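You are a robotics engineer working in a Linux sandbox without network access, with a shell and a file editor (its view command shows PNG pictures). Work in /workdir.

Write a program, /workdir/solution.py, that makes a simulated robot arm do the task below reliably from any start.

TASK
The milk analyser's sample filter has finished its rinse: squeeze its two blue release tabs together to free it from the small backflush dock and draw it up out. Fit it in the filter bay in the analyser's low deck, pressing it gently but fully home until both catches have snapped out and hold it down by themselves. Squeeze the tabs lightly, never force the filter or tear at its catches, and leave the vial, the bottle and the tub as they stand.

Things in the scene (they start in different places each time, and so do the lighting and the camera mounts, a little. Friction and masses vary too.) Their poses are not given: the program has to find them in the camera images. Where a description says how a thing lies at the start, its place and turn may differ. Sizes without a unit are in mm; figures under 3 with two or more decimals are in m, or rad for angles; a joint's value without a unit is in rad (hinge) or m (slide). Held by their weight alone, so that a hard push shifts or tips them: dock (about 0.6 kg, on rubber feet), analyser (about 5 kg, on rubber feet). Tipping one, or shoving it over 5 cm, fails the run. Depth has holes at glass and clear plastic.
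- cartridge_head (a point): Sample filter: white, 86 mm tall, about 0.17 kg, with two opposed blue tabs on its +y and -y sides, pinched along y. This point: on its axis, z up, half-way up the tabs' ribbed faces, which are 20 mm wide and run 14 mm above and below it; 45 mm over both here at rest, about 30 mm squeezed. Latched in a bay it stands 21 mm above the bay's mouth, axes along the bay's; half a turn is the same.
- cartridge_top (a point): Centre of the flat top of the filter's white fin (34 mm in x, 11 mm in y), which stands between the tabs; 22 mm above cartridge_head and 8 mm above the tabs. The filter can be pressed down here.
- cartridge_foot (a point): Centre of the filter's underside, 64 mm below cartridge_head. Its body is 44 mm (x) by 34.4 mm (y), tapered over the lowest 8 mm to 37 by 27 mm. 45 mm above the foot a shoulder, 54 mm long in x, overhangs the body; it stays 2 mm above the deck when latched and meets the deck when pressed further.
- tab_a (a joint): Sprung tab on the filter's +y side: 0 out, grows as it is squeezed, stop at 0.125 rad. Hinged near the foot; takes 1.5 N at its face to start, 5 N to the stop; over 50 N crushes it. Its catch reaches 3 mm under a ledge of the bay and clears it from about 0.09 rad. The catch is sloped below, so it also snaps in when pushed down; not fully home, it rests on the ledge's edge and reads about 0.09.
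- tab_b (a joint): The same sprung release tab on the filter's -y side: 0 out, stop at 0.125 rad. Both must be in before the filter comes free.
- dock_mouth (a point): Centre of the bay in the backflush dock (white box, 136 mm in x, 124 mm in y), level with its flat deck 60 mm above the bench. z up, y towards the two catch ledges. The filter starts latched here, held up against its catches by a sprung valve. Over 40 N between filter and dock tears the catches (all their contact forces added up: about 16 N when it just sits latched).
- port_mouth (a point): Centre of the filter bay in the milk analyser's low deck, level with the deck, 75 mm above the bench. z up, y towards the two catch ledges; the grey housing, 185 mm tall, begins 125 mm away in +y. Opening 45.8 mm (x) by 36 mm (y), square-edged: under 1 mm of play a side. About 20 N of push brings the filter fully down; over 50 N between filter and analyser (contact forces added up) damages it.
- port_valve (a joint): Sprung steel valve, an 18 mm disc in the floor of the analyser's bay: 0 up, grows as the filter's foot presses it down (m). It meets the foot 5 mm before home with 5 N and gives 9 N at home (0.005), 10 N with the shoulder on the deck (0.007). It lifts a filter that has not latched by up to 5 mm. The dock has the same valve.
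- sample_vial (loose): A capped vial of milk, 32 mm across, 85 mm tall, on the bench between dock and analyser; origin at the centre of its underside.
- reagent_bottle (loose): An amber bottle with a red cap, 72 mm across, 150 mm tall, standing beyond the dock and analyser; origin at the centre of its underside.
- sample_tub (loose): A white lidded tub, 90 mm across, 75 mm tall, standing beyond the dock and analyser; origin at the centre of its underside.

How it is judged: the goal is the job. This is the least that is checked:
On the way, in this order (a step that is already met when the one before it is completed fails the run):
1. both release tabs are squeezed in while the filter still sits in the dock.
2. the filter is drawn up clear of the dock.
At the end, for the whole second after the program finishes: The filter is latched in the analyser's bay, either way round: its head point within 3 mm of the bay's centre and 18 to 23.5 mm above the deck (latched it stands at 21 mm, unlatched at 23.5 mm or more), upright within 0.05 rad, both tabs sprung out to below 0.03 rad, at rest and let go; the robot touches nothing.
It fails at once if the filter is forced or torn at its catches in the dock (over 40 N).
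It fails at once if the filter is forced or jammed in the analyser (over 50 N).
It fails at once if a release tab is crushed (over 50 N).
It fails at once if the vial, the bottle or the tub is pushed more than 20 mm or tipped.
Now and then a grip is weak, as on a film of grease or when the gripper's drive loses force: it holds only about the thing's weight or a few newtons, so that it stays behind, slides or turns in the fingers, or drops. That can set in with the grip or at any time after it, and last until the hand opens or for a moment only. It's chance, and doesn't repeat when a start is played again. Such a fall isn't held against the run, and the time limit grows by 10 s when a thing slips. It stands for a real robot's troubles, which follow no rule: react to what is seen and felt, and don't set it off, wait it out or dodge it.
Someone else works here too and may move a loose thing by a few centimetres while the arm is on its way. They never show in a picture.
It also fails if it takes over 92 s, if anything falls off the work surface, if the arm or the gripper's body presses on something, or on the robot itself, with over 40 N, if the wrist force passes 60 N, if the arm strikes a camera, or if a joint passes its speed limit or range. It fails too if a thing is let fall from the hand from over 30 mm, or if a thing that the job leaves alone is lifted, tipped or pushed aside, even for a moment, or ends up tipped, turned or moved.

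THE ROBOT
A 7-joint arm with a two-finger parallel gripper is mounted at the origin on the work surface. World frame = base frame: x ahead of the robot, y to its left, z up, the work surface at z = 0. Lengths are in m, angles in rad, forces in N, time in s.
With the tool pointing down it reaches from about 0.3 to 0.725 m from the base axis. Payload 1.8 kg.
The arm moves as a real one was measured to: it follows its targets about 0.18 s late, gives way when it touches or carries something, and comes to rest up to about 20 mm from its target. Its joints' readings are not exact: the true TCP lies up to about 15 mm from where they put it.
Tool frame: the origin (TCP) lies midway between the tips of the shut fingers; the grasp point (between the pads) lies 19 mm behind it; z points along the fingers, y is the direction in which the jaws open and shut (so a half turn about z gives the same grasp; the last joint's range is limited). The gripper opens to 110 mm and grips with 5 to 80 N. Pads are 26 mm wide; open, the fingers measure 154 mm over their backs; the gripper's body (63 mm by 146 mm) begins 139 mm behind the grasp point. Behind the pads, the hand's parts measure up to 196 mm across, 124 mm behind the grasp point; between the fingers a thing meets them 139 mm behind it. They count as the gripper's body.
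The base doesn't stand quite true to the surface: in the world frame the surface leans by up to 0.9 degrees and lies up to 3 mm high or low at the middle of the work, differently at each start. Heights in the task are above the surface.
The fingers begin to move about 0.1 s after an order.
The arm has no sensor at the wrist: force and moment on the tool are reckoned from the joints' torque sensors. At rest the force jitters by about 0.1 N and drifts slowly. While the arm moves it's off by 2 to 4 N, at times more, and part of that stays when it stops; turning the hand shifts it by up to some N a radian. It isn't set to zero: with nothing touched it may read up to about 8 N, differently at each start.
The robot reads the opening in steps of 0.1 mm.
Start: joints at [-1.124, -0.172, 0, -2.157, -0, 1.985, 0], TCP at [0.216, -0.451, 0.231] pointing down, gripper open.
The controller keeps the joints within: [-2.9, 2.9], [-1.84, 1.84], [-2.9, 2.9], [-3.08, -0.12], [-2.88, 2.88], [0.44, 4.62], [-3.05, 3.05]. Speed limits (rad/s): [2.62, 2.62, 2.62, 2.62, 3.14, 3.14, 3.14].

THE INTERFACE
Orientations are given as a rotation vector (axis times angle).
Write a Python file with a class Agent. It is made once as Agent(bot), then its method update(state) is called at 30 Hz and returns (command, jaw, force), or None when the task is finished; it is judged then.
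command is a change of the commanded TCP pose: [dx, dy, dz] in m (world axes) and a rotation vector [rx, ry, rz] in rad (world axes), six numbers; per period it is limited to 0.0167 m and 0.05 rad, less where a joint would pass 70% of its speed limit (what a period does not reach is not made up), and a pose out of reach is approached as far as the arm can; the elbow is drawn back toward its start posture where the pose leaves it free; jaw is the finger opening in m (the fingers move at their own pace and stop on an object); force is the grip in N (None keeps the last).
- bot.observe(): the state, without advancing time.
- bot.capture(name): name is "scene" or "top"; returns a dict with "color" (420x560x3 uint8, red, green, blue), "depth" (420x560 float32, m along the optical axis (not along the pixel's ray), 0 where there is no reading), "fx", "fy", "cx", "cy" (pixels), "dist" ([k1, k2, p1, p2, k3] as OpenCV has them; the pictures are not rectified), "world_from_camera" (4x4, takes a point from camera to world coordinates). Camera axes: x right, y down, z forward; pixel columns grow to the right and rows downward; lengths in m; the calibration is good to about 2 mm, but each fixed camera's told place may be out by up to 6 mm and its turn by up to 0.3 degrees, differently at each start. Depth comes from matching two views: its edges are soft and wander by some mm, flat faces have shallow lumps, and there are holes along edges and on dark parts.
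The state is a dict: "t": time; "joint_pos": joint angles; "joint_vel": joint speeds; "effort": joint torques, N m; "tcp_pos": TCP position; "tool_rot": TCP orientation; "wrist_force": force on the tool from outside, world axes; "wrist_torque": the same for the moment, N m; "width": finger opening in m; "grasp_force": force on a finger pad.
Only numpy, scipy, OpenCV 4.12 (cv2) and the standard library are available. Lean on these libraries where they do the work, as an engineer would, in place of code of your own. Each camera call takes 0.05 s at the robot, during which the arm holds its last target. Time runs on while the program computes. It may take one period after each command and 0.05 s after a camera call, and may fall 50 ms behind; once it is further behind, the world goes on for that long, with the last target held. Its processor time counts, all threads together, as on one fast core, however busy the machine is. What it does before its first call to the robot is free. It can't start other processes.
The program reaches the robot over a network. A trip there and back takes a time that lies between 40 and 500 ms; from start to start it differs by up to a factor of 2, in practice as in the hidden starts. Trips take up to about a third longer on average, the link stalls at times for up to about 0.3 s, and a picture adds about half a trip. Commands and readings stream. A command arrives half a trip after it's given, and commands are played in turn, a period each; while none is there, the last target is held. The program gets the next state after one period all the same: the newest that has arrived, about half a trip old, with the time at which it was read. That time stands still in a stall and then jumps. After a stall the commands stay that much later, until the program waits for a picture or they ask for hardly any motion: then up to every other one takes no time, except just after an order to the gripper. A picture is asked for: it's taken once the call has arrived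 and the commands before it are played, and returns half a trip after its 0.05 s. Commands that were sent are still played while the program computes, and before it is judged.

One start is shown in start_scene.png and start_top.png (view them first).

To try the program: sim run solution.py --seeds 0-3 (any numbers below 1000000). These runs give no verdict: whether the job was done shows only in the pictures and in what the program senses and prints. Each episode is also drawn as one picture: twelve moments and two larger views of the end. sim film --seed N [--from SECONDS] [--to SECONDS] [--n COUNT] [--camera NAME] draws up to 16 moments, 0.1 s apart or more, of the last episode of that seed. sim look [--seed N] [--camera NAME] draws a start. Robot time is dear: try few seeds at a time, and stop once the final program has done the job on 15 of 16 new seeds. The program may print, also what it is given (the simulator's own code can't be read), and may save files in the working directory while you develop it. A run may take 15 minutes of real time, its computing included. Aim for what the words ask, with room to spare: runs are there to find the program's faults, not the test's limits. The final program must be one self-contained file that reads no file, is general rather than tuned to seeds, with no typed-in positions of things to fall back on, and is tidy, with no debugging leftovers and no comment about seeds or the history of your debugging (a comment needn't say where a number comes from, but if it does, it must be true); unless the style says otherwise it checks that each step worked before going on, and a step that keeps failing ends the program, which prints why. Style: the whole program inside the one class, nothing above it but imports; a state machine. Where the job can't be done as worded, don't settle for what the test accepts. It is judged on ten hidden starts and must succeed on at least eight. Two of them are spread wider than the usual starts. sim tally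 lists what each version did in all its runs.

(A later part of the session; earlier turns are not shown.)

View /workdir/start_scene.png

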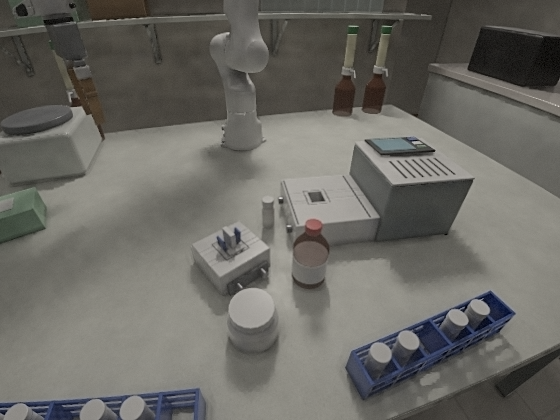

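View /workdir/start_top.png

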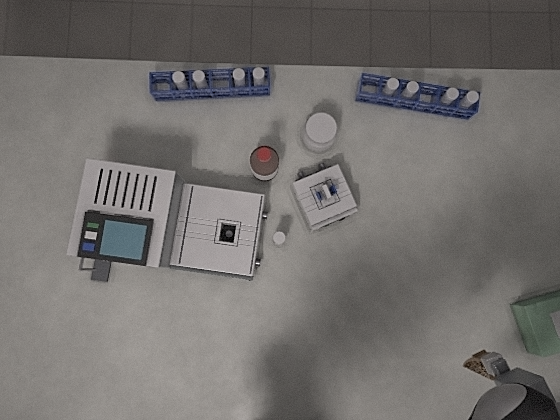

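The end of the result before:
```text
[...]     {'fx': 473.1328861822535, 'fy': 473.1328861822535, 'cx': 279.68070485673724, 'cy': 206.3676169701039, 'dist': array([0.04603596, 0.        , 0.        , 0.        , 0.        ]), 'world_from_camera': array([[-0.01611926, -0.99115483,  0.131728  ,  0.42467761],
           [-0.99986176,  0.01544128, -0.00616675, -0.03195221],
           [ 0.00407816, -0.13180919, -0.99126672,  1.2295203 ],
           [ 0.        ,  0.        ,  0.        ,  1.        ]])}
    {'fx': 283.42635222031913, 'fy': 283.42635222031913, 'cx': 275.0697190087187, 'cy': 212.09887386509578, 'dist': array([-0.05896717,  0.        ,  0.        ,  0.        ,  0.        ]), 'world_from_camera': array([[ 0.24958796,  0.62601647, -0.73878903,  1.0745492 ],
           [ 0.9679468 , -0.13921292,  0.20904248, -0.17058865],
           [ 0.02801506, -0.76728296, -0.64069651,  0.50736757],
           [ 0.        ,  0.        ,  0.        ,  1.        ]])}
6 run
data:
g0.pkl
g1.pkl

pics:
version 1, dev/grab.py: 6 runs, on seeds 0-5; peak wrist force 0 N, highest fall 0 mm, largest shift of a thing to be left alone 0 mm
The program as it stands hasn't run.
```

```bash
cd /workdir; sim look --seed 7; sim look --seed 8 --camera top; ls pics; cat > dev/v.py <<'E'
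import pickle,cv2,numpy as np,sys
d=pickle.load(open(sys.argv[1],'rb'))
rows=[]
for c in('top','scene'):
    col=np.mean([x['color'] for x in d[c]],0).astype(np.uint8)[...,::-1]
    x=d[c][0]; D=x['depth']; v,u=np.mgrid[:420,:560]
    n=cv2.undistortPoints(np.stack([u,v],-1).reshape(-1,1,2).astype(np.float32),np.array([[x['fx'],0,x['cx']],[0,x['fy'],x['cy']],[0,0,1]]),x['dist']).reshape(420,560,2)
    P=np.dstack([n,np.ones((420,560))])*D[...,None]@x['world_from_camera'][:3,:3].T+x['world_from_camera'][:3,3]
    h=cv2.applyColorMap(np.clip((P[...,2]+.01)/.14*255,0,255).astype(np.uint8),cv2.COLORMAP_TURBO);h[D==0]=0
    rows.append(np.hstack([col,h]))
    print(np.std([x['color'][200:240,400:440].astype(float) for x in d[c]],0).mean(), np.std([x['depth'][300:340,200:240] for x in d[c]],0).mean())
cv2.imwrite('pics/v.png',cv2.resize(np.vstack(rows),None,fx=1.6,fy=1.6,interpolation=cv2.INTER_CUBIC))
E
python3 dev/v.py data/g0.pkl
```

View /workdir/pics/v.png

```text
picture: /workdir/pics/look_1.png
picture: /workdir/pics/look_2.png
look_1.png
look_2.png
2.2154975318510335 0.009140084
1.2319015053539262 0.004335147
```

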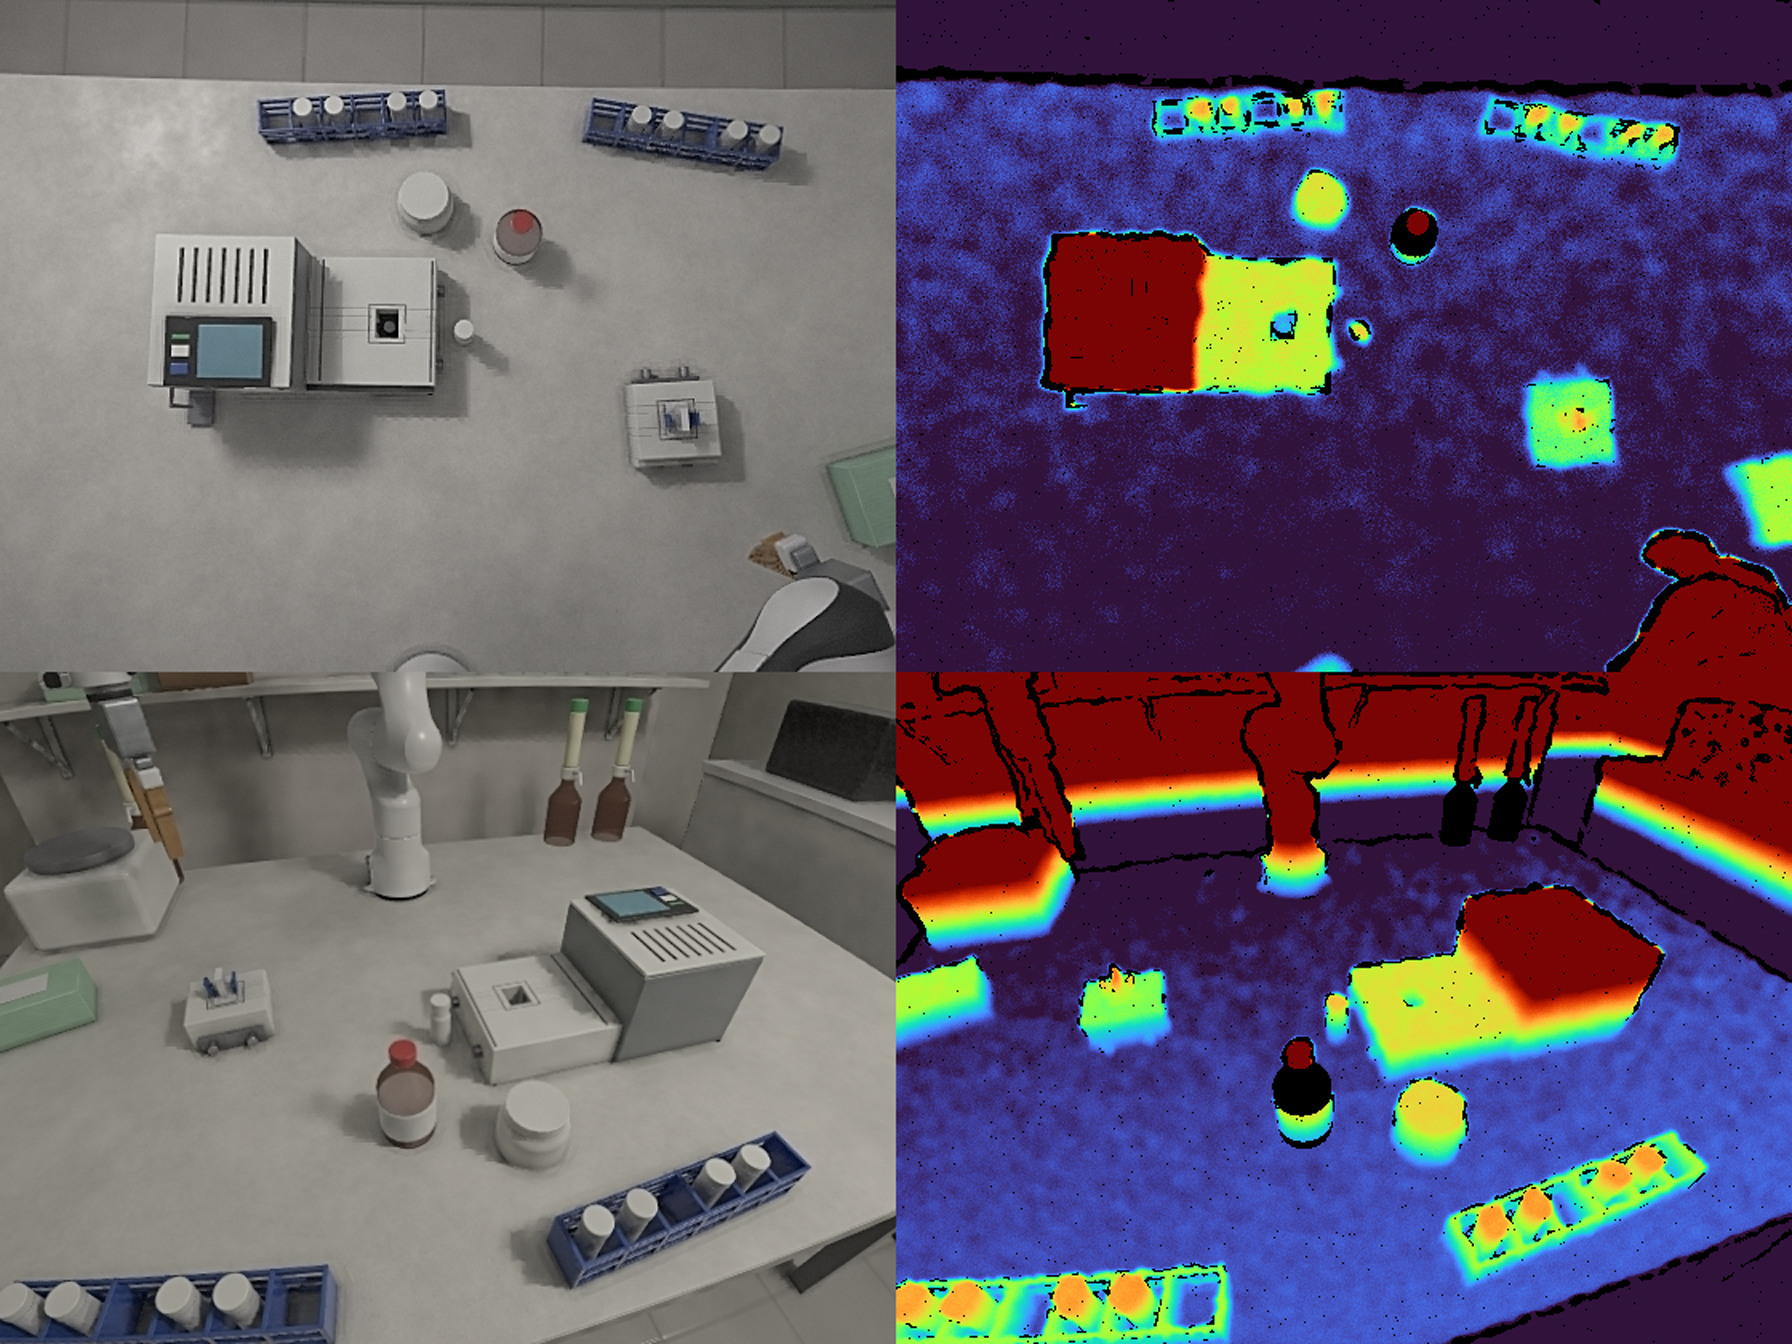

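```bash
cd /workdir; cat > dev/z.py <<'E'
import pickle,cv2,numpy as np,sys
d=pickle.load(open(sys.argv[1],'rb'))
def cr(c,x,y,r):
    col=np.mean([x['color'] for x in d[c]],0).astype(np.uint8)[...,::-1]
    return cv2.resize(col[y-r:y+r,x-r:x+r],(800,800),interpolation=cv2.INTER_CUBIC)
cv2.imwrite('pics/v.png',np.vstack([np.hstack([cr('top',420,262,40),cr('top',235,202,50)]),np.hstack([cr('scene',142,205,35),cr('scene',328,210,55)])]))
E
python3 dev/z.py data/g0.pkl; python3 -c "
import cv2
for i in (1,2): print(cv2.imread('pics/look_%d.png'%i).shape)"
```

View /workdir/pics/v.png

View /workdir/pics/look_1.png

```text
(420, 560, 3)
(420, 560, 3)
```

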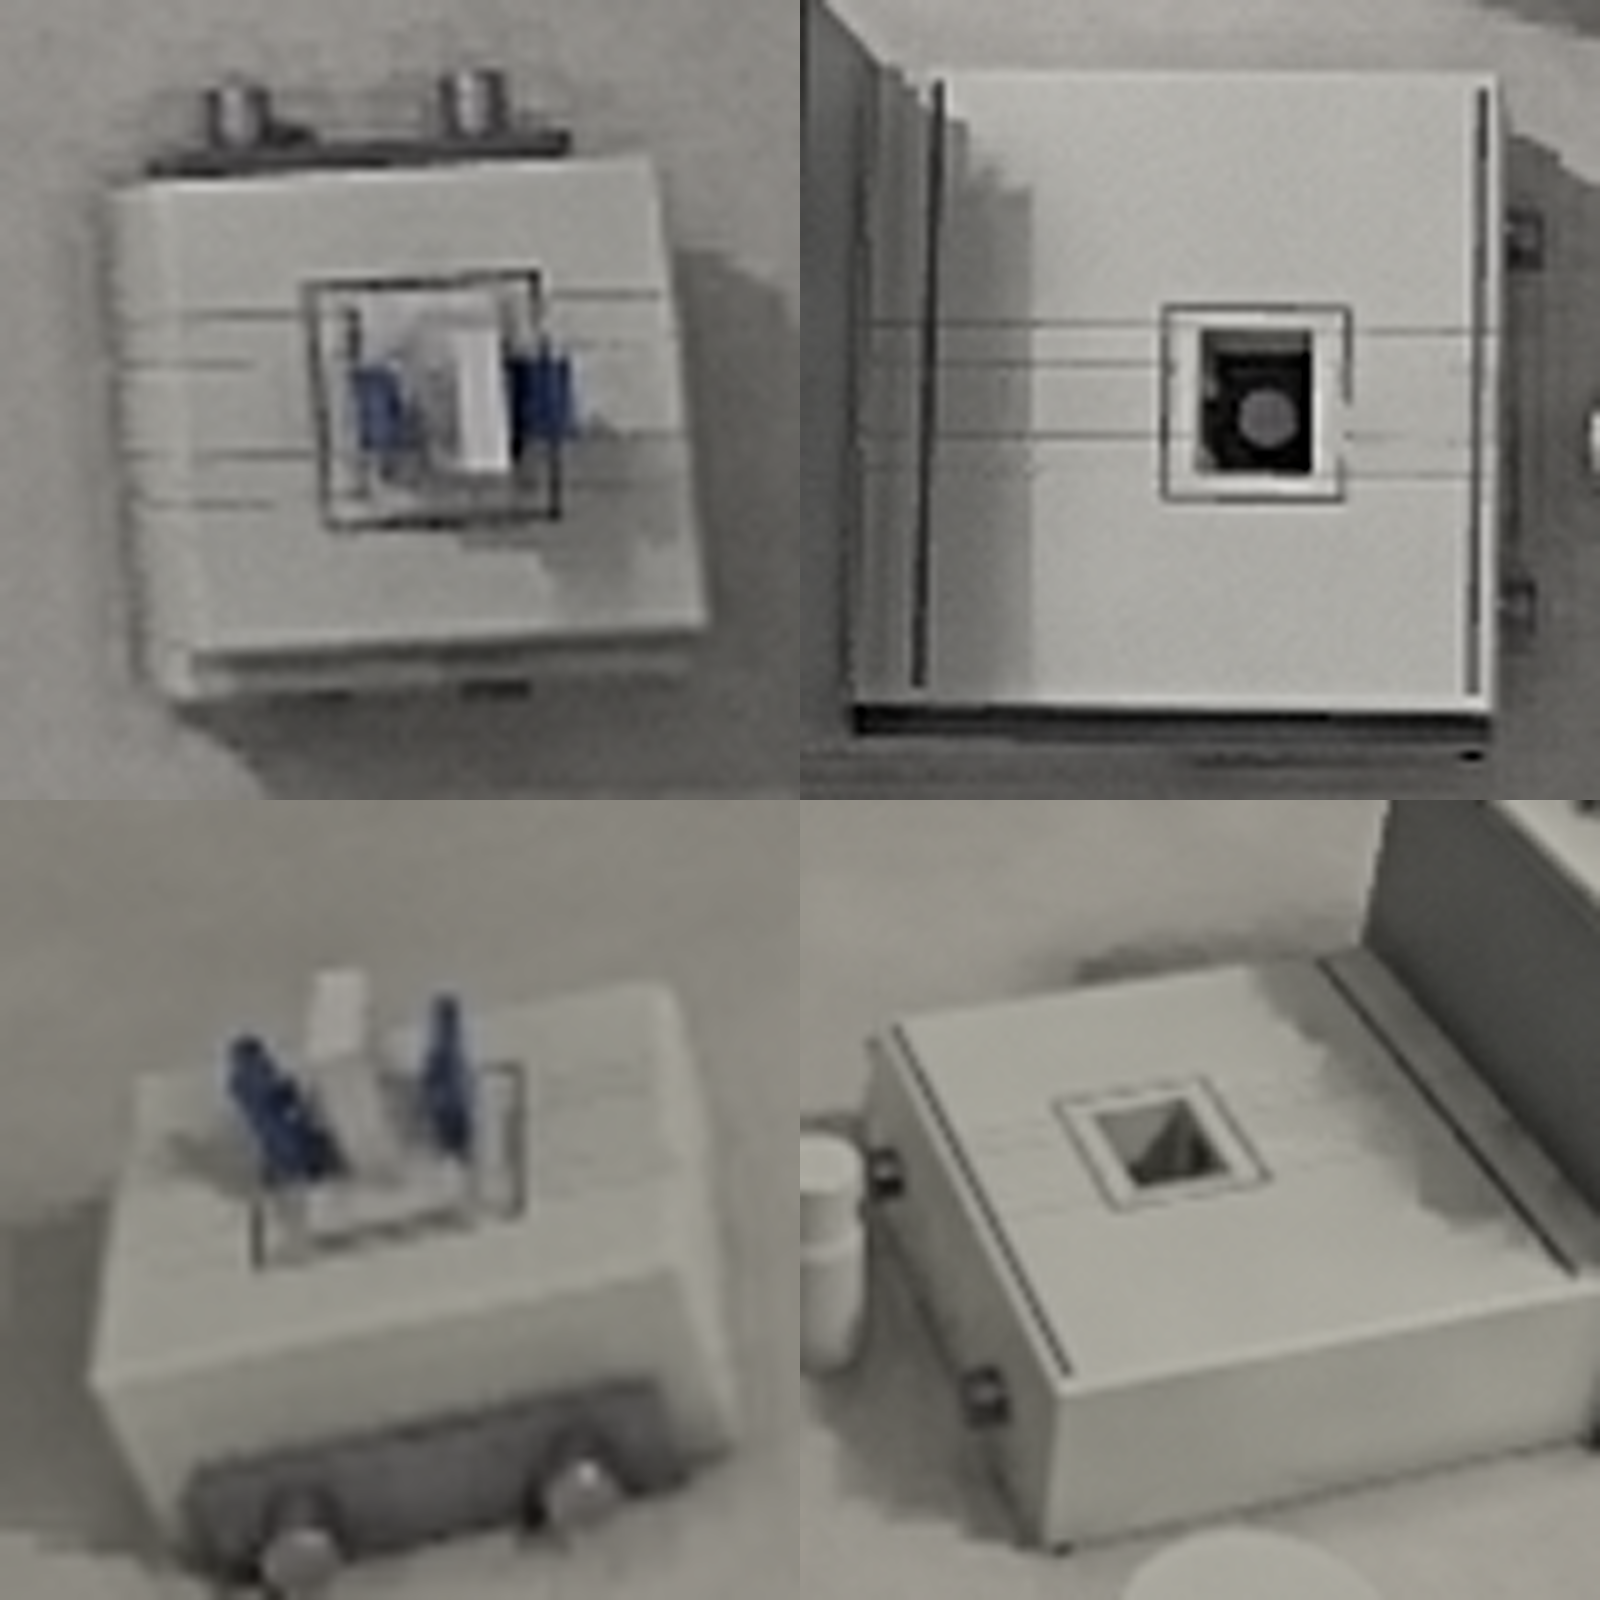

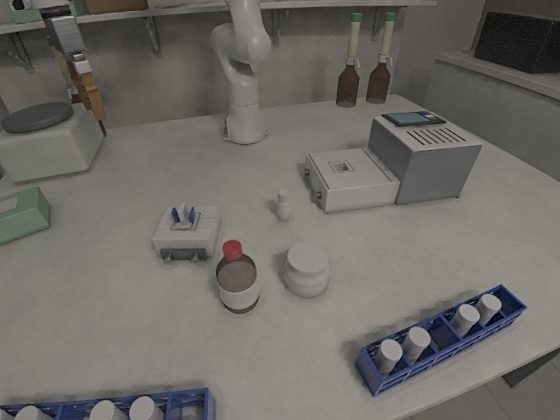

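```bash
cd /workdir; rm pics/look*; for s in $(seq 10 29); do sim look --seed $s --camera top; done >/dev/null; ls pics; python3 -c "
import cv2,numpy as np,glob,re
f=sorted(glob.glob('pics/look_*.png'),key=lambda s:int(re.findall(r'\d+',s)[0]))
I=[cv2.imread(x)[60:360,40:520] for x in f]
cv2.imwrite('pics/v.png',np.vstack([np.hstack(I[i:i+4]) for i in range(0,20,4)]))"
```

View /workdir/pics/v.png

```text
look_10.png
look_11.png
look_12.png
look_13.png
look_14.png
look_15.png
look_16.png
look_17.png
look_18.png
look_19.png
look_20.png
look_21.png
look_22.png
look_3.png
look_4.png
look_5.png
look_6.png
look_7.png
look_8.png
look_9.png
v.png
```

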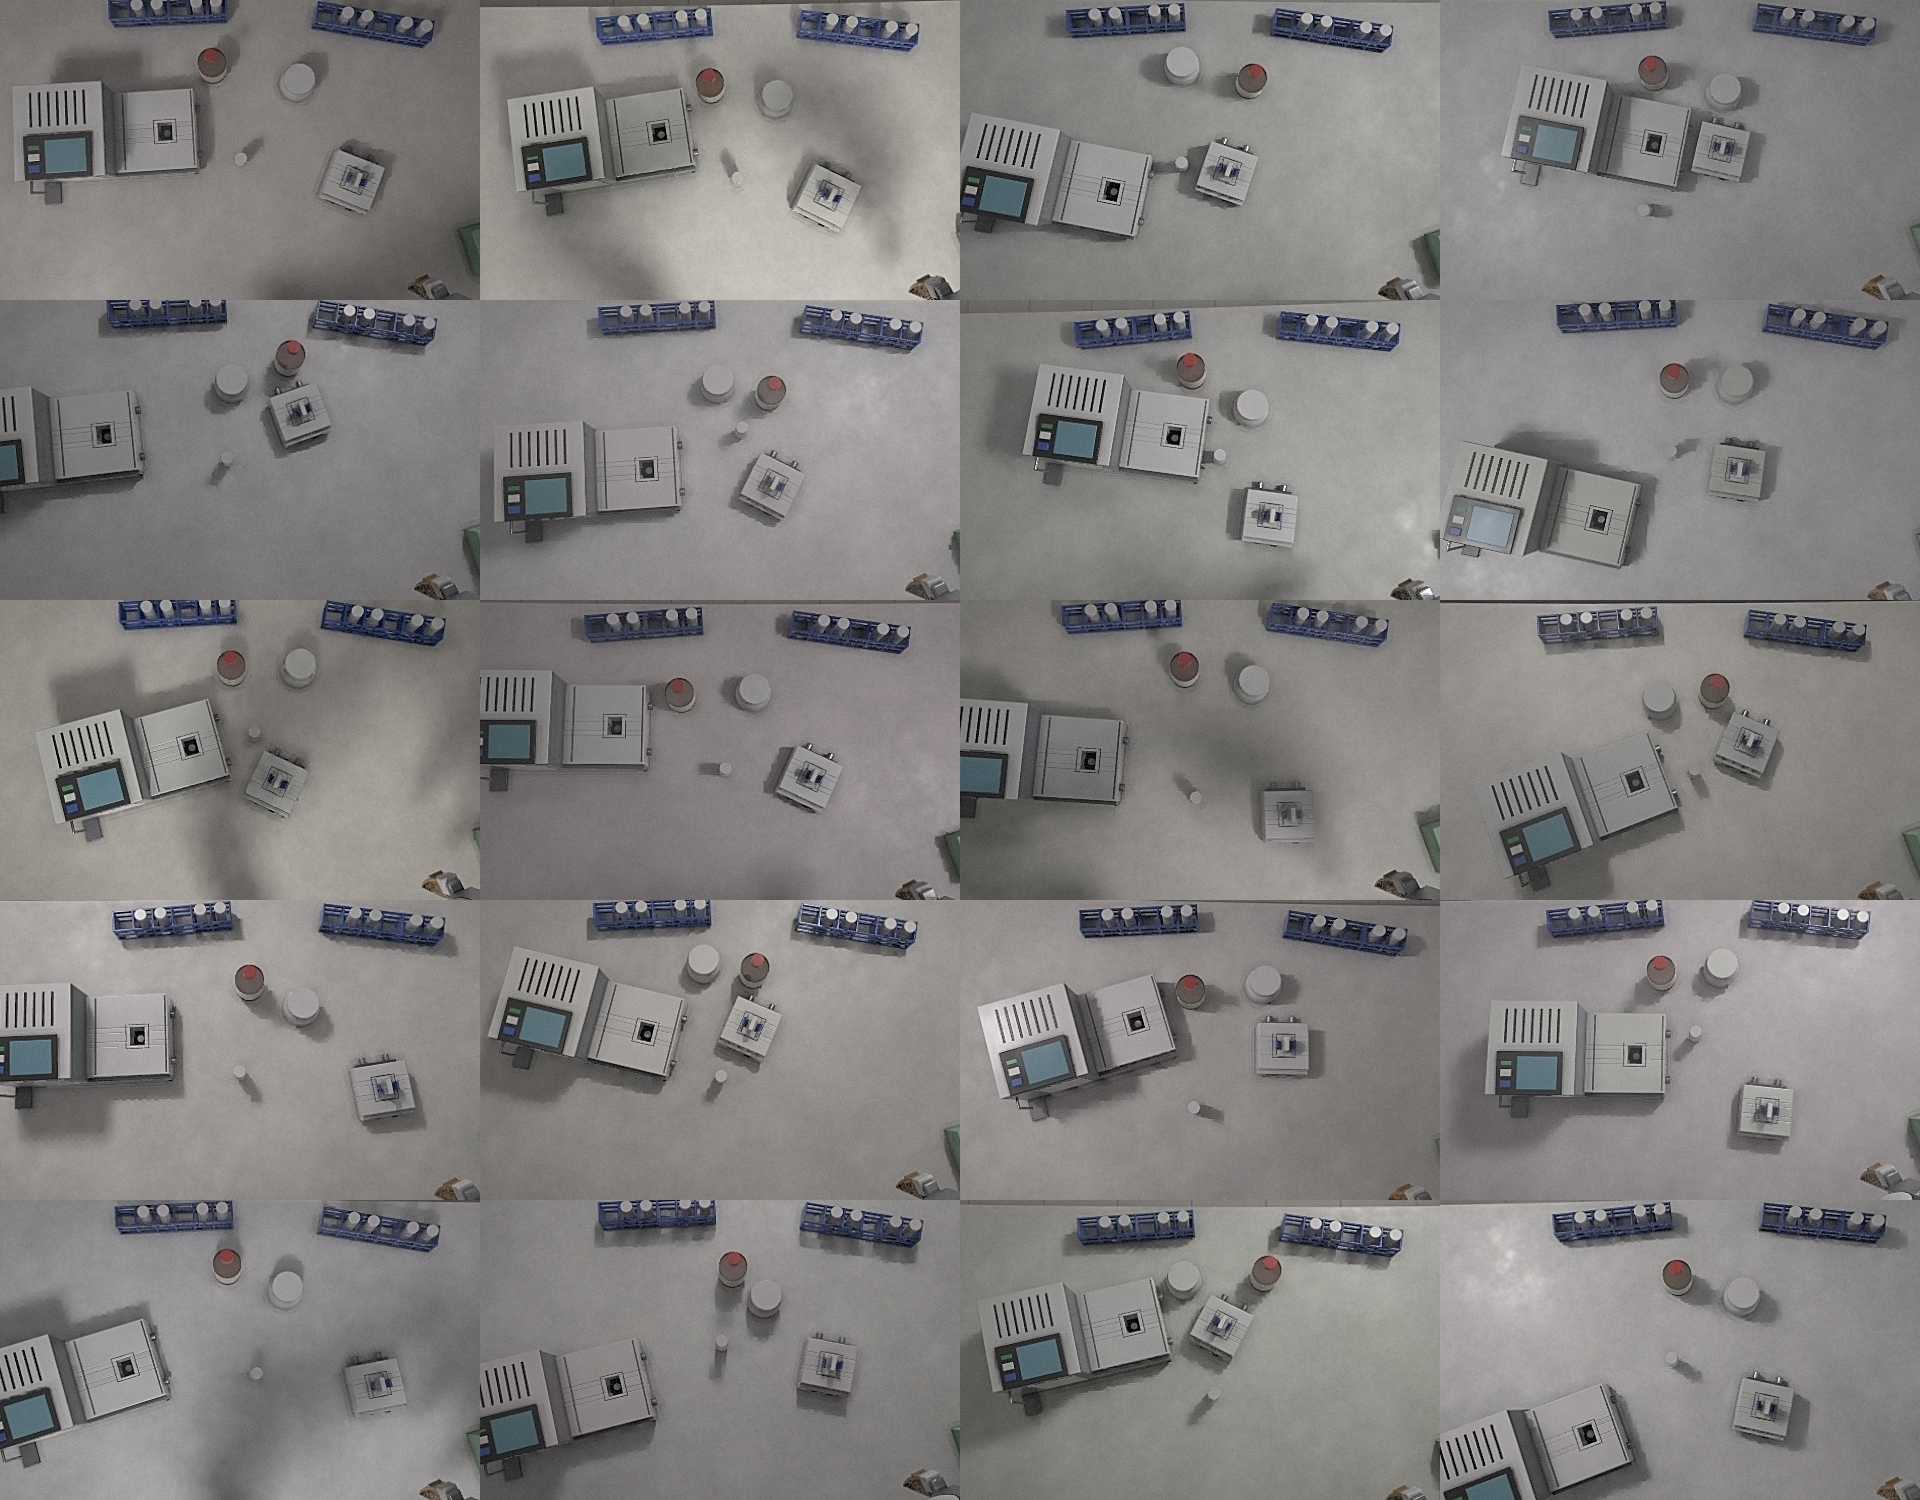

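```bash
cd /workdir; rm pics/look*; cat > dev/lib.py <<'E'
import pickle,cv2,numpy as np,sys
def K(x): return np.array([[x['fx'],0,x['cx']],[0,x['fy'],x['cy']],[0,0,1]])
def cloud(x,D=None):
    D=x['depth'] if D is None else D
    v,u=np.mgrid[:420,:560]
    n=cv2.undistortPoints(np.stack([u,v],-1).reshape(-1,1,2).astype(np.float32),K(x),x['dist']).reshape(420,560,2)
    P=np.dstack([n,np.ones((420,560))])*D[...,None]@x['world_from_camera'][:3,:3].T+x['world_from_camera'][:3,3]
    P[D==0]=np.nan
    return P
def proj(x,P):
    T=x['world_from_camera']; c=(P-T[:3,3])@T[:3,:3]; n=c[...,:2]/c[...,2:]
    n=n*(1+x['dist'][0]*(n**2).sum(-1,keepdims=True))
    return n*[x['fx'],x['fy']]+[x['cx'],x['cy']]
def plane(P):
    p=P.reshape(-1,3); p=p[(np.abs(p[:,2])<.03)&(p[:,0]>.25)&(p[:,0]<.78)&(np.abs(p[:,1])<.4)]
    A=np.c_[p[:,:2],np.ones(len(p))]; m=np.ones(len(p),bool)
    for t in(.015,.008,.006,.006):
        c=np.linalg.lstsq(A[m],p[m,2],rcond=None)[0]; m=np.abs(A@c-p[:,2])<t
    return c
def rect(x,img,c,h,cen,yaw,r,res):
    a=np.arange(-r,r+res/2,res); X,Y=np.meshgrid(a,a)
    wx=cen[0]+np.cos(yaw)*X-np.sin(yaw)*Y; wy=cen[1]+np.sin(yaw)*X+np.cos(yaw)*Y
    uv=proj(x,np.dstack([wx,wy,c[0]*wx+c[1]*wy+c[2]+h])).astype(np.float32)
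    return cv2.remap(img,uv[...,0],uv[...,1],cv2.INTER_CUBIC)
E
cat > dev/r.py <<'E'
from lib import *
for g in(0,1):
  d=pickle.load(open('data/g%d.pkl'%g,'rb'))
  for cam in('top','scene'):
    Ps=[cloud(x) for x in d[cam]]
    for P in Ps[:2]:
        c=plane(P);print(g,cam,c, c@[.5,0,1])
    H=[P[...,2]-(P[...,0]*c[0]+P[...,1]*c[1]+c[2]) for P in Ps]
    s=np.s_[300:360,150:250] if cam=='top' else np.s_[260:330,40:140]
    print(np.nanstd(H[0][s]),np.nanstd(H[0][s]-H[1][s]),np.nanstd(np.mean(H,0)[s]))
d=pickle.load(open('data/g0.pkl','rb'));rows=[]
P=cloud(d['top'][0]);dk=np.nanmean(P[258:266,415:425],(0,1));pt=np.nanmean(P[185:190,238:246],(0,1))-[.04,0,0]
print(dk,pt)
for cam in('top','scene'):
    x=d[cam][0];c=plane(cloud(x));col=np.mean([x['color'] for x in d[cam]],0).astype(np.uint8)[...,::-1]
    rows.append(np.hstack([rect(x,col,c,.06,dk,0,.1,.00025),rect(x,col,c,.075,pt,0,.1,.00025)]))
cv2.imwrite('pics/v.png',np.vstack(rows))
E
PYTHONPATH=dev python3 dev/r.py
```

View /workdir/pics/v.png

```text
Traceback (most recent call last):
  File "/workdir/dev/r.py", line 1, in <module>
    from lib import *
  File "/workdir/dev/lib.py", line 1, in <module>
    import pickle,cv2,numpy as np,sys
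ModuleNotFoundError: No module named 'cv2'
```

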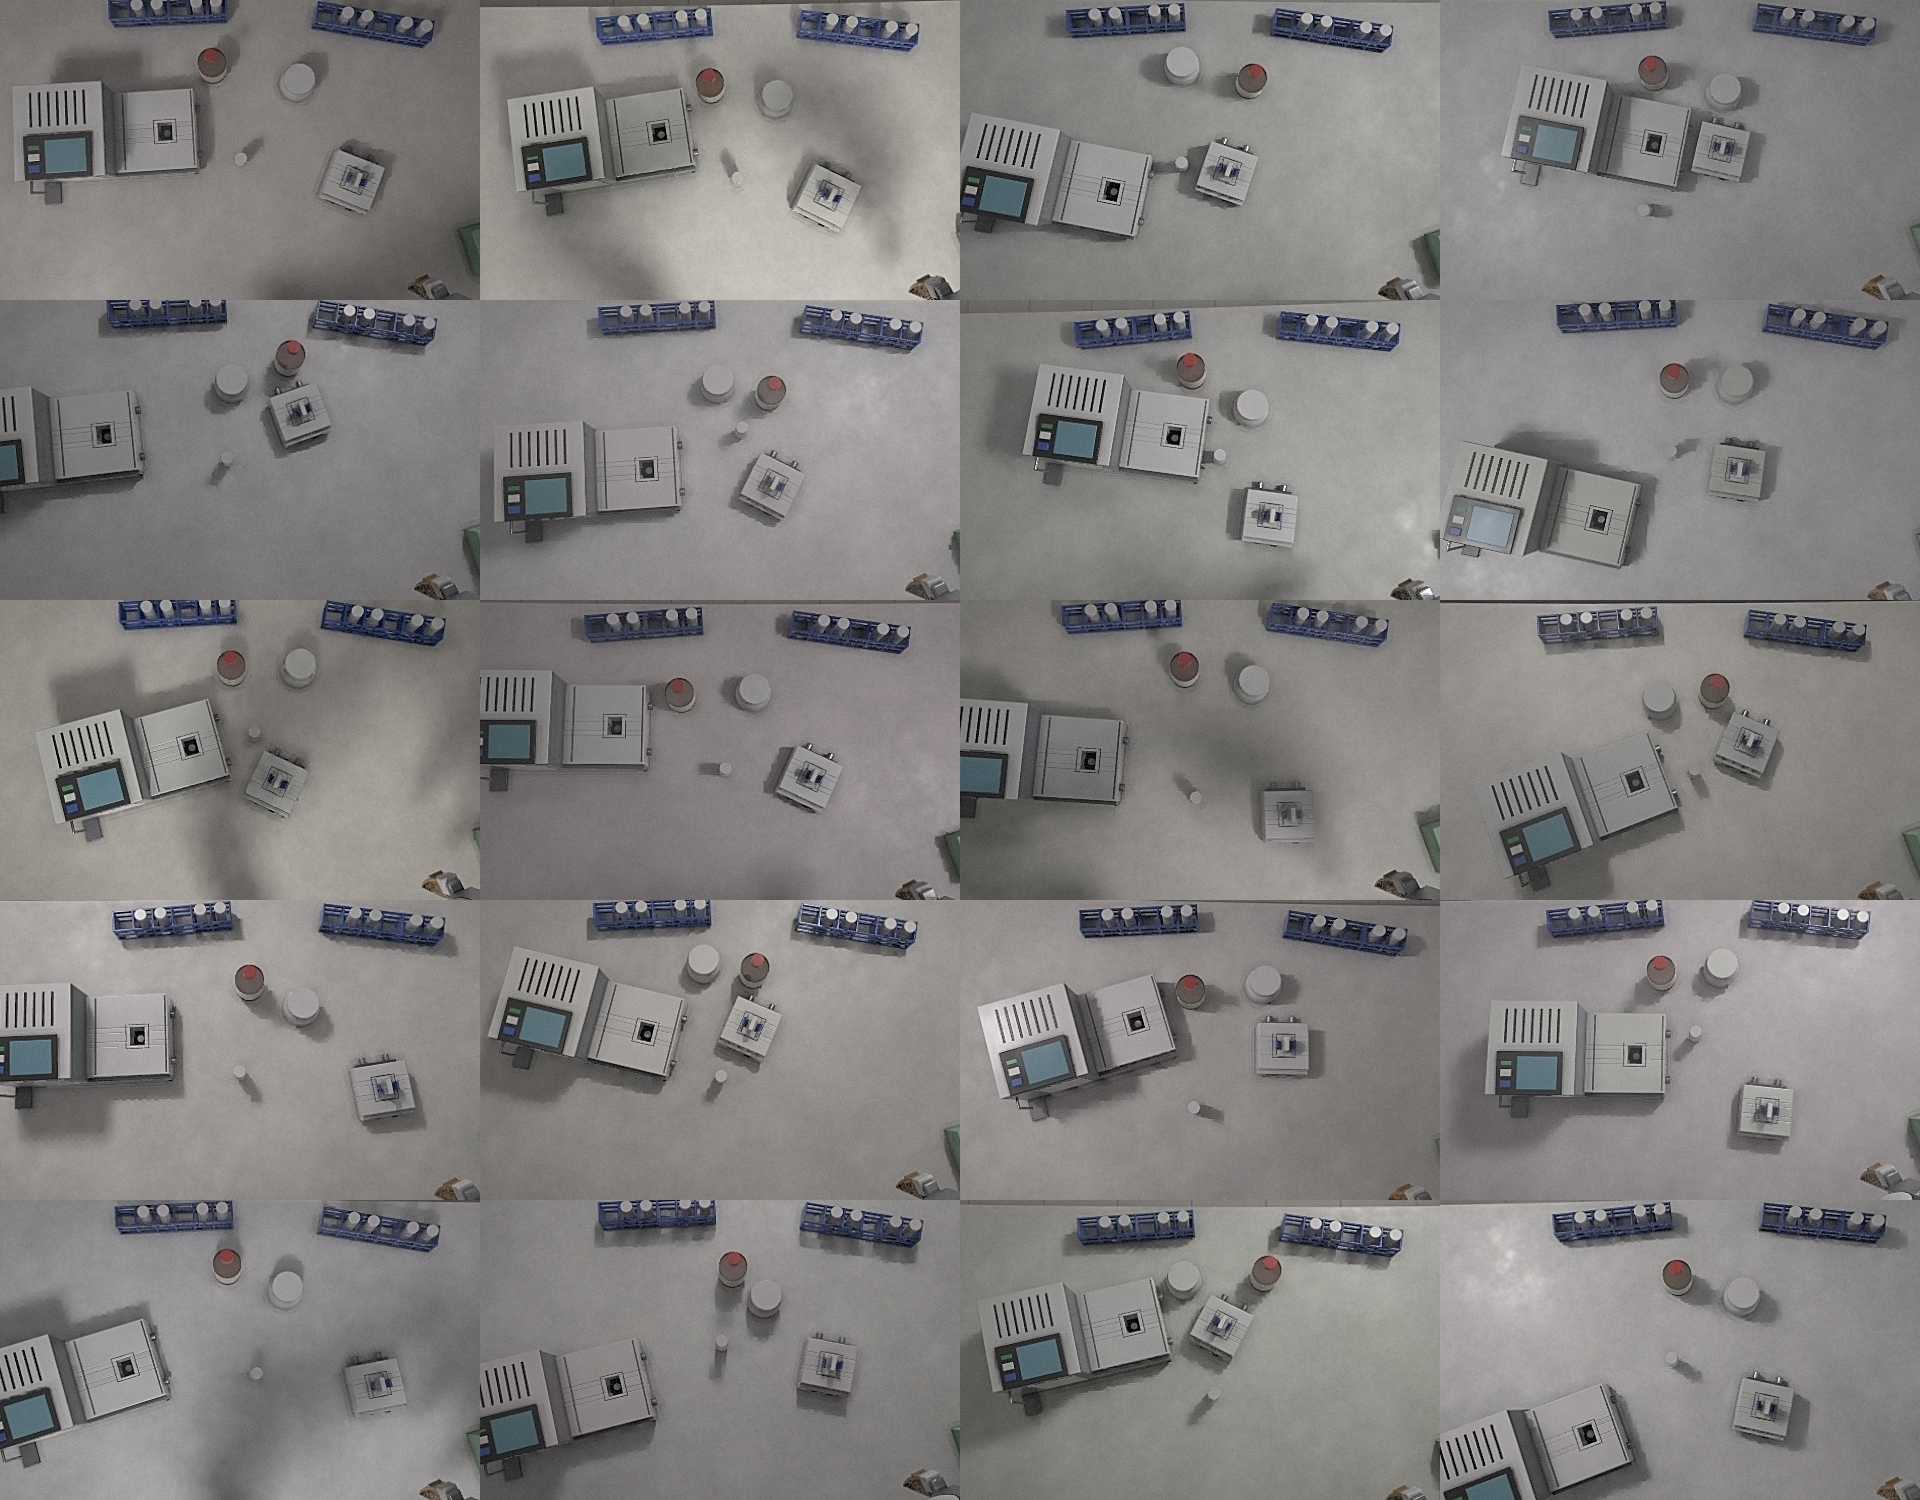

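```bash
cd /workdir; python3 dev/r.py
```

View /workdir/pics/v.png

```text
0 top [ 0.0136163   0.0007498  -0.01484579] -0.008037645548097497
0 top [ 0.01328487  0.00129275 -0.01470767] -0.008065233193175012
0.0030927100187991964 0.003991230756969017 0.0021294184675723655
0 scene [ 0.01718065  0.00226944 -0.01223197] -0.003641644935685459
0 scene [ 0.01734614  0.00213359 -0.01229565] -0.003622579428338024
0.0014209745471719369 0.0015537627659519752 0.0010618691692773552
1 top [-0.00079417  0.01384845 -0.00435528] -0.004752369637771326
1 top [ 0.00011726  0.01479734 -0.00457459] -0.004515962415133527
0.0033782592912156855 0.003907542919795771 0.0024806853981118745
1 scene [-4.66255337e-04  1.11460691e-02  5.12105159e-05] -0.00018191715252731229
1 scene [-0.00083779  0.01143865  0.00026542] -0.00015347060792862054
0.013606465462474262 0.0016379817307441797 0.013516283488738453
[ 0.44021991 -0.35983762  0.07197551] [0.5750293  0.08057098 0.07170183]
```

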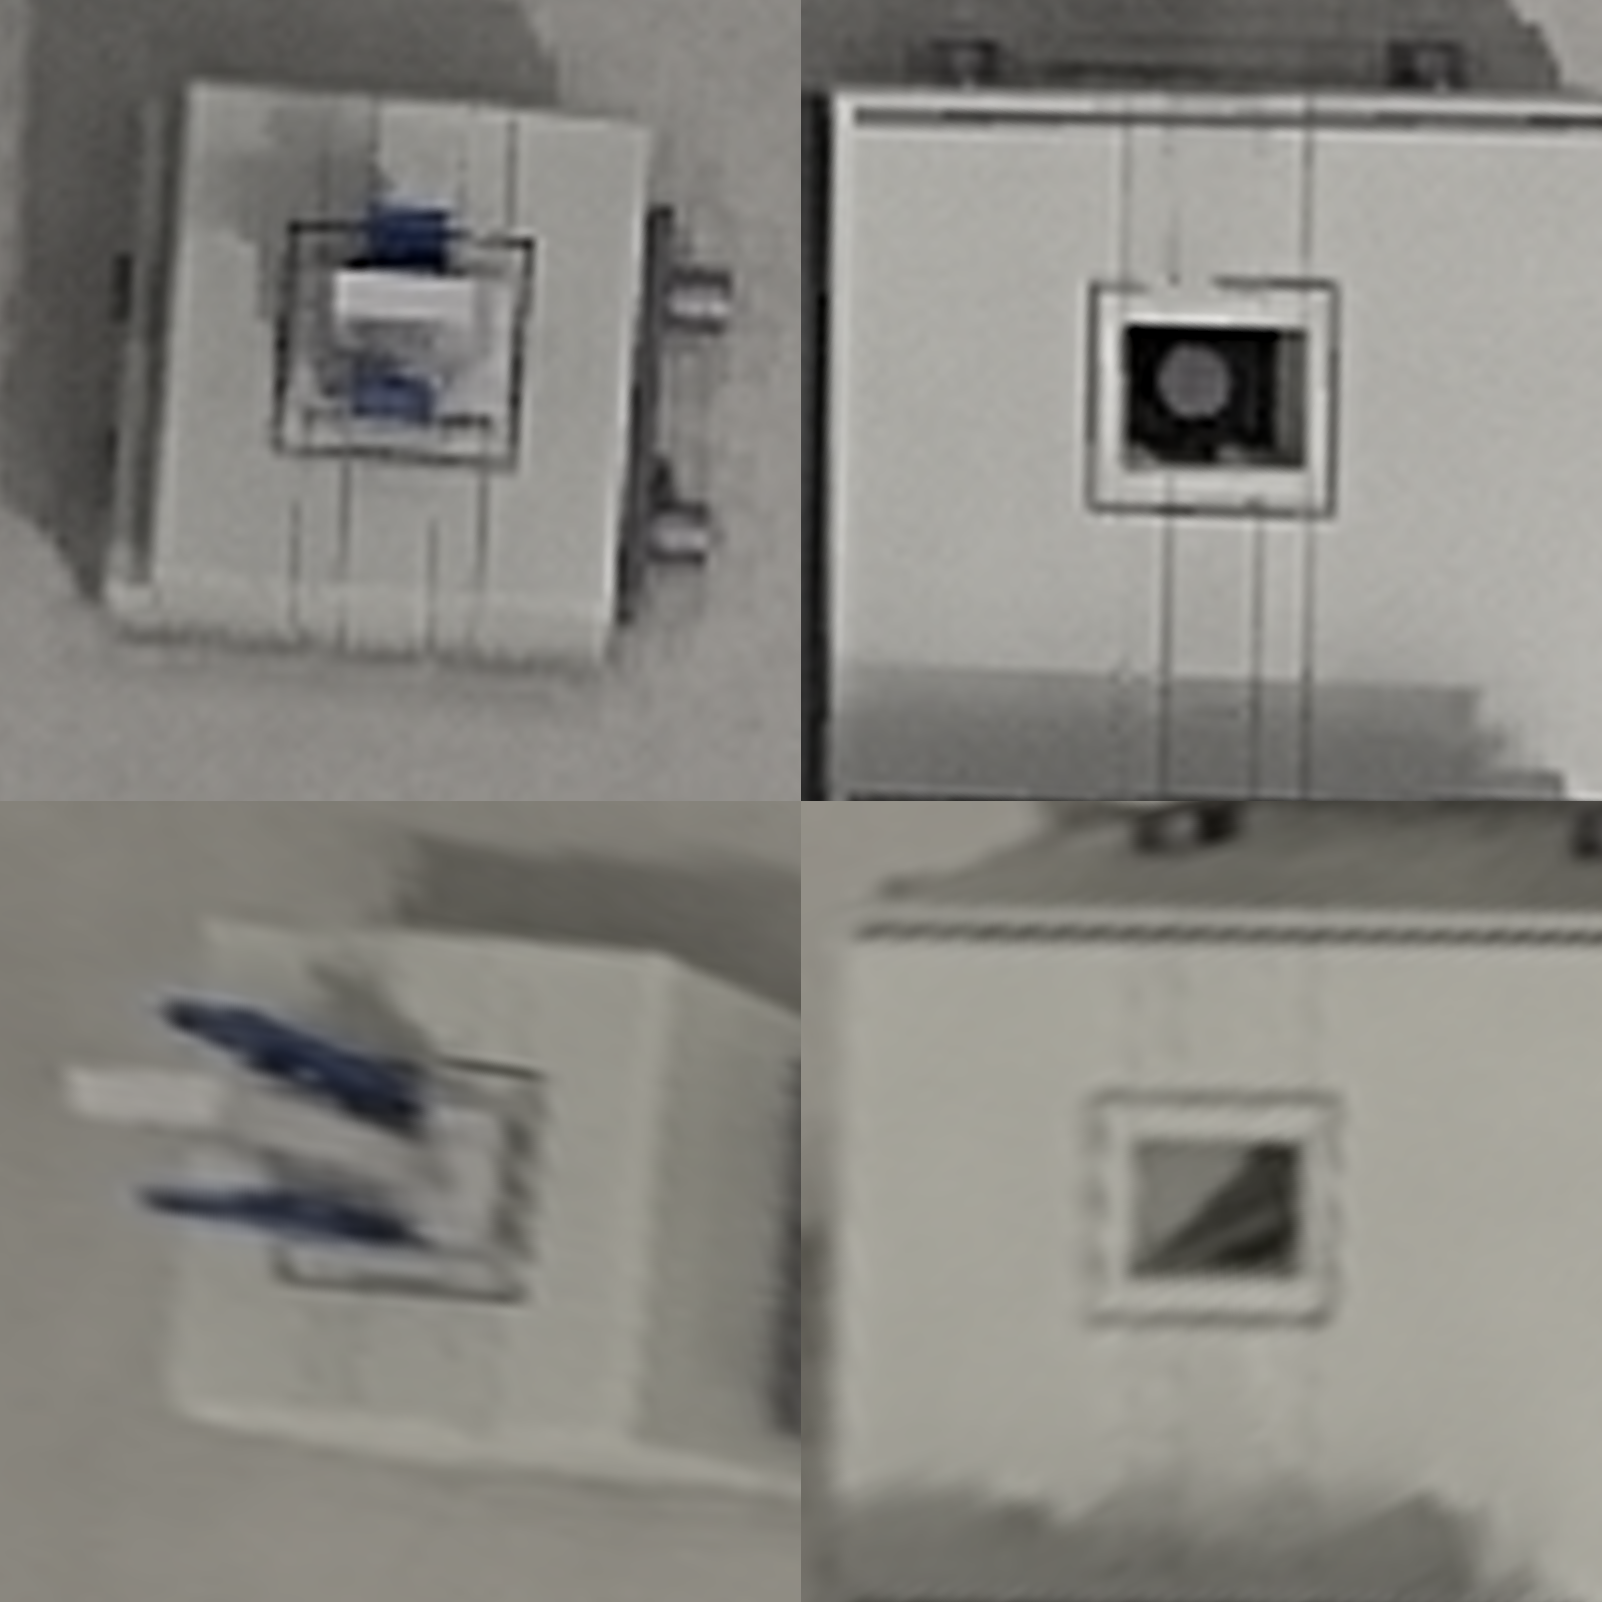

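```bash
cd /workdir; cat > dev/base.py <<'E'
import numpy as np, cv2, pickle, os
from scipy import ndimage, optimize
from scipy.spatial.transform import Rotation as Rot
class Base:
    def look(self,name,n=1):
        shots=[self.bot.capture(name) for _ in range(n)]
        return self.merge(shots)
    def merge(self,shots):
        v=dict(shots[0])
        v['color']=np.mean([s['color'] for s in shots],0,dtype=np.float32)
        D=np.array([s['depth'] for s in shots]); cnt=(D>0).sum(0)
        v['depth']=np.where(cnt>0,D.sum(0)/np.maximum(cnt,1),np.nan)
        v['grey']=v['color'].mean(2)
        return v
    def cloud(self,v):
        r,c=np.mgrid[:420,:560]
        K=np.array([[v['fx'],0,v['cx']],[0,v['fy'],v['cy']],[0,0,1]])
        n=cv2.undistortPoints(np.stack([c,r],-1).reshape(-1,1,2).astype(np.float32),K,v['dist']).reshape(420,560,2)
        T=v['world_from_camera']
        return (np.dstack([n,np.ones((420,560))])*v['depth'][...,None])@T[:3,:3].T+T[:3,3]
    def project(self,v,P):
        T=v['world_from_camera']; c=(P-T[:3,3])@T[:3,:3]; n=c[...,:2]/c[...,2:]
        n=n*(1+v['dist'][0]*(n**2).sum(-1,keepdims=True))
        return (n*[v['fx'],v['fy']]+[v['cx'],v['cy']]).astype(np.float32)
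    def plane(self,P):
        p=P[::2,::2].reshape(-1,3); p=p[(np.abs(p[:,2])<.03)&(p[:,0]>.25)&(p[:,0]<.78)&(np.abs(p[:,1])<.45)]
        A=np.c_[p[:,:2],np.ones(len(p))]; m=np.ones(len(p),bool)
        for t in(.015,.008,.005,.005,.004):
            c=np.linalg.lstsq(A[m],p[m,2],rcond=None)[0]; m=np.abs(A@c-p[:,2])<t
        return c
    def coarse(self,v):
        P=self.cloud(v); c=self.plane(P); H=P[...,2]-P[...,:2]@c[:2]-c[2]
        res=.002; X,Y=np.meshgrid(np.arange(.2,.85,res),np.arange(-.6,.6,res))
        out=[]
        for h in(.06,.075):
            uv=self.project(v,np.dstack([X,Y,c[0]*X+c[1]*Y+c[2]+h]))
            rm=lambda im:cv2.remap(im.astype(np.float32),uv,None,cv2.INTER_LINEAR)
            col=rm(v['color']); flat=rm(np.abs(H-h)<.008)
            a=np.arange(-26,27)*res; R=np.hypot(*np.meshgrid(a,a)); ring=((R>.036)&(R<.052)).astype(np.float32)
            onflat=cv2.filter2D(flat,-1,ring/ring.sum())
            g=col.mean(2)
            if h<.07:
                cue=cv2.GaussianBlur(np.clip((col[...,2]-col[...,0])/(g+20)-.15,0,.3),(0,0),8)
            else:
                cue=np.clip(cv2.filter2D(g,-1,ring/ring.sum())-cv2.blur(g,(15,15)),0,None)/(cv2.filter2D(g,-1,ring/ring.sum())+5)
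            i=np.unravel_index(np.argmax(cue*(onflat>.7)),X.shape)
            out.append(np.array([X[i],Y[i],c@[X[i],Y[i],1]+h]))
        return out,c
E
cat > dev/exp1_body.py <<'E'
class Agent(Base):
    def __init__(s,bot):
        s.bot=bot; s.s=bot.observe(); s.p=s.s['tcp_pos'].copy(); s.R=Rot.from_rotvec(s.s['tool_rot']); s.jaw=.11
        s.log=[]; s.caps={}; s.g=s.run(); s.tag=''
    def cap(s,k,n=2):
        s.caps[k]={c:[s.bot.capture(c) for _ in range(n)] for c in('top','scene')}; s.caps[k]['state']=s.bot.observe()
    def update(s,st):
        s.s=st; p,R=s.p.copy(),s.R
        try: next(s.g)
        except StopIteration:
            pickle.dump(dict(log=s.log,caps=s.caps),open('/workdir/data/e1_%d.pkl'%int(s.caps['start']['top'][0]['world_from_camera'][2,3]*1e5),'wb')); return None
        s.log.append(dict(st,p=s.p.copy(),R=s.R.as_rotvec(),tag=s.tag,jaw=s.jaw))
        return np.r_[s.p-p,(s.R*R.inv()).as_rotvec()],s.jaw,20
    def move(s,p,R,T):
        p0,R0=s.p.copy(),s.R; n=int(T*30); dr=(R*R0.inv()).as_rotvec()
        for i in range(1,n+1):
            u=i/n; u=u*u*(3-2*u); s.p=p0+(p-p0)*u; s.R=Rot.from_rotvec(dr*u)*R0; yield
    def wait(s,T):
        for i in range(int(T*30)): yield
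    def run(s):
        s.cap('start',3); (d,b),c=s.coarse(s.merge(s.caps['start']['top'])); print(d,b)
        D=Rot.from_rotvec([np.pi,0,0])
        s.tag='go'; yield from s.move(np.r_[d[:2],.23],D,2); yield from s.wait(1)
        s.tag='dn'; s.jaw=.075; yield from s.move(d+[0,0,.085],D,1.5); yield from s.wait(1); s.cap('open')
        s.jaw=0; yield from s.wait(1.2); s.cap('shut')
        s.tag='ramp'
        for ax in range(3):
            e=np.eye(3)[ax]*.02; p0=s.p.copy()
            yield from s.move(p0+e,D,1.5); yield from s.wait(.7); yield from s.move(p0,D,1.5); yield from s.wait(.7)
        s.tag='go2'; yield from s.move(np.r_[d[:2],.2],D,1)
        q=b+[-.055,0,0]
        yield from s.move(np.r_[q[:2],.2],D,2); yield from s.move(q+[0,0,.035],D,1.2); yield from s.wait(1); s.cap('port')
        s.tag='touch'; yield from s.wait(.3); f0=s.s['wrist_force'].copy()
        for i in range(300):
            s.p=s.p-[0,0,.0003]; yield
            if s.s['wrist_force'][2]-f0[2]>16: break
        yield from s.wait(1); s.cap('touch',1)
        s.tag='side'; p0=s.p.copy(); yield from s.move(p0+[0,.012,0],D,1.5); yield from s.wait(.5)
        s.tag='up'; yield from s.move(s.p+[0,0,.06],D,3); yield from s.wait(.5)
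E
cat dev/base.py dev/exp1_body.py > dev/exp1.py; sim run dev/exp1.py --seeds 13-14; ls data pics
```

```text
seed 13: ran (43.28 s, 0.13 s of it while the program computed)
  peaks (forces smoothed over 0.04 s; joint_speed as a share of its limit): {'wrist_N': 19.82, 'joint_speed': 0.17}; upsets: ['analyser was moved 32 mm at 4.7 s']
  printed:
    [ 0.58       -0.152       0.06407914] [0.59      0.036     0.0798274]
seed 14: ran (42.89 s, 0.17 s of it while the program computed)
  peaks (forces smoothed over 0.04 s; joint_speed as a share of its limit): {'wrist_N': 20.31, 'joint_speed': 0.33}
  printed:
    [ 0.67       -0.206       0.06118359] [0.586      0.298      0.07263529]
seed 13 drawn, picture: /workdir/pics/film_8_13.png
seed 14 drawn, picture: /workdir/pics/film_8_14.png
2 run
data:
e1_123564.pkl
e1_124709.pkl
g0.pkl
g1.pkl

pics:
film_8_13.png
film_8_14.png
v.png
```

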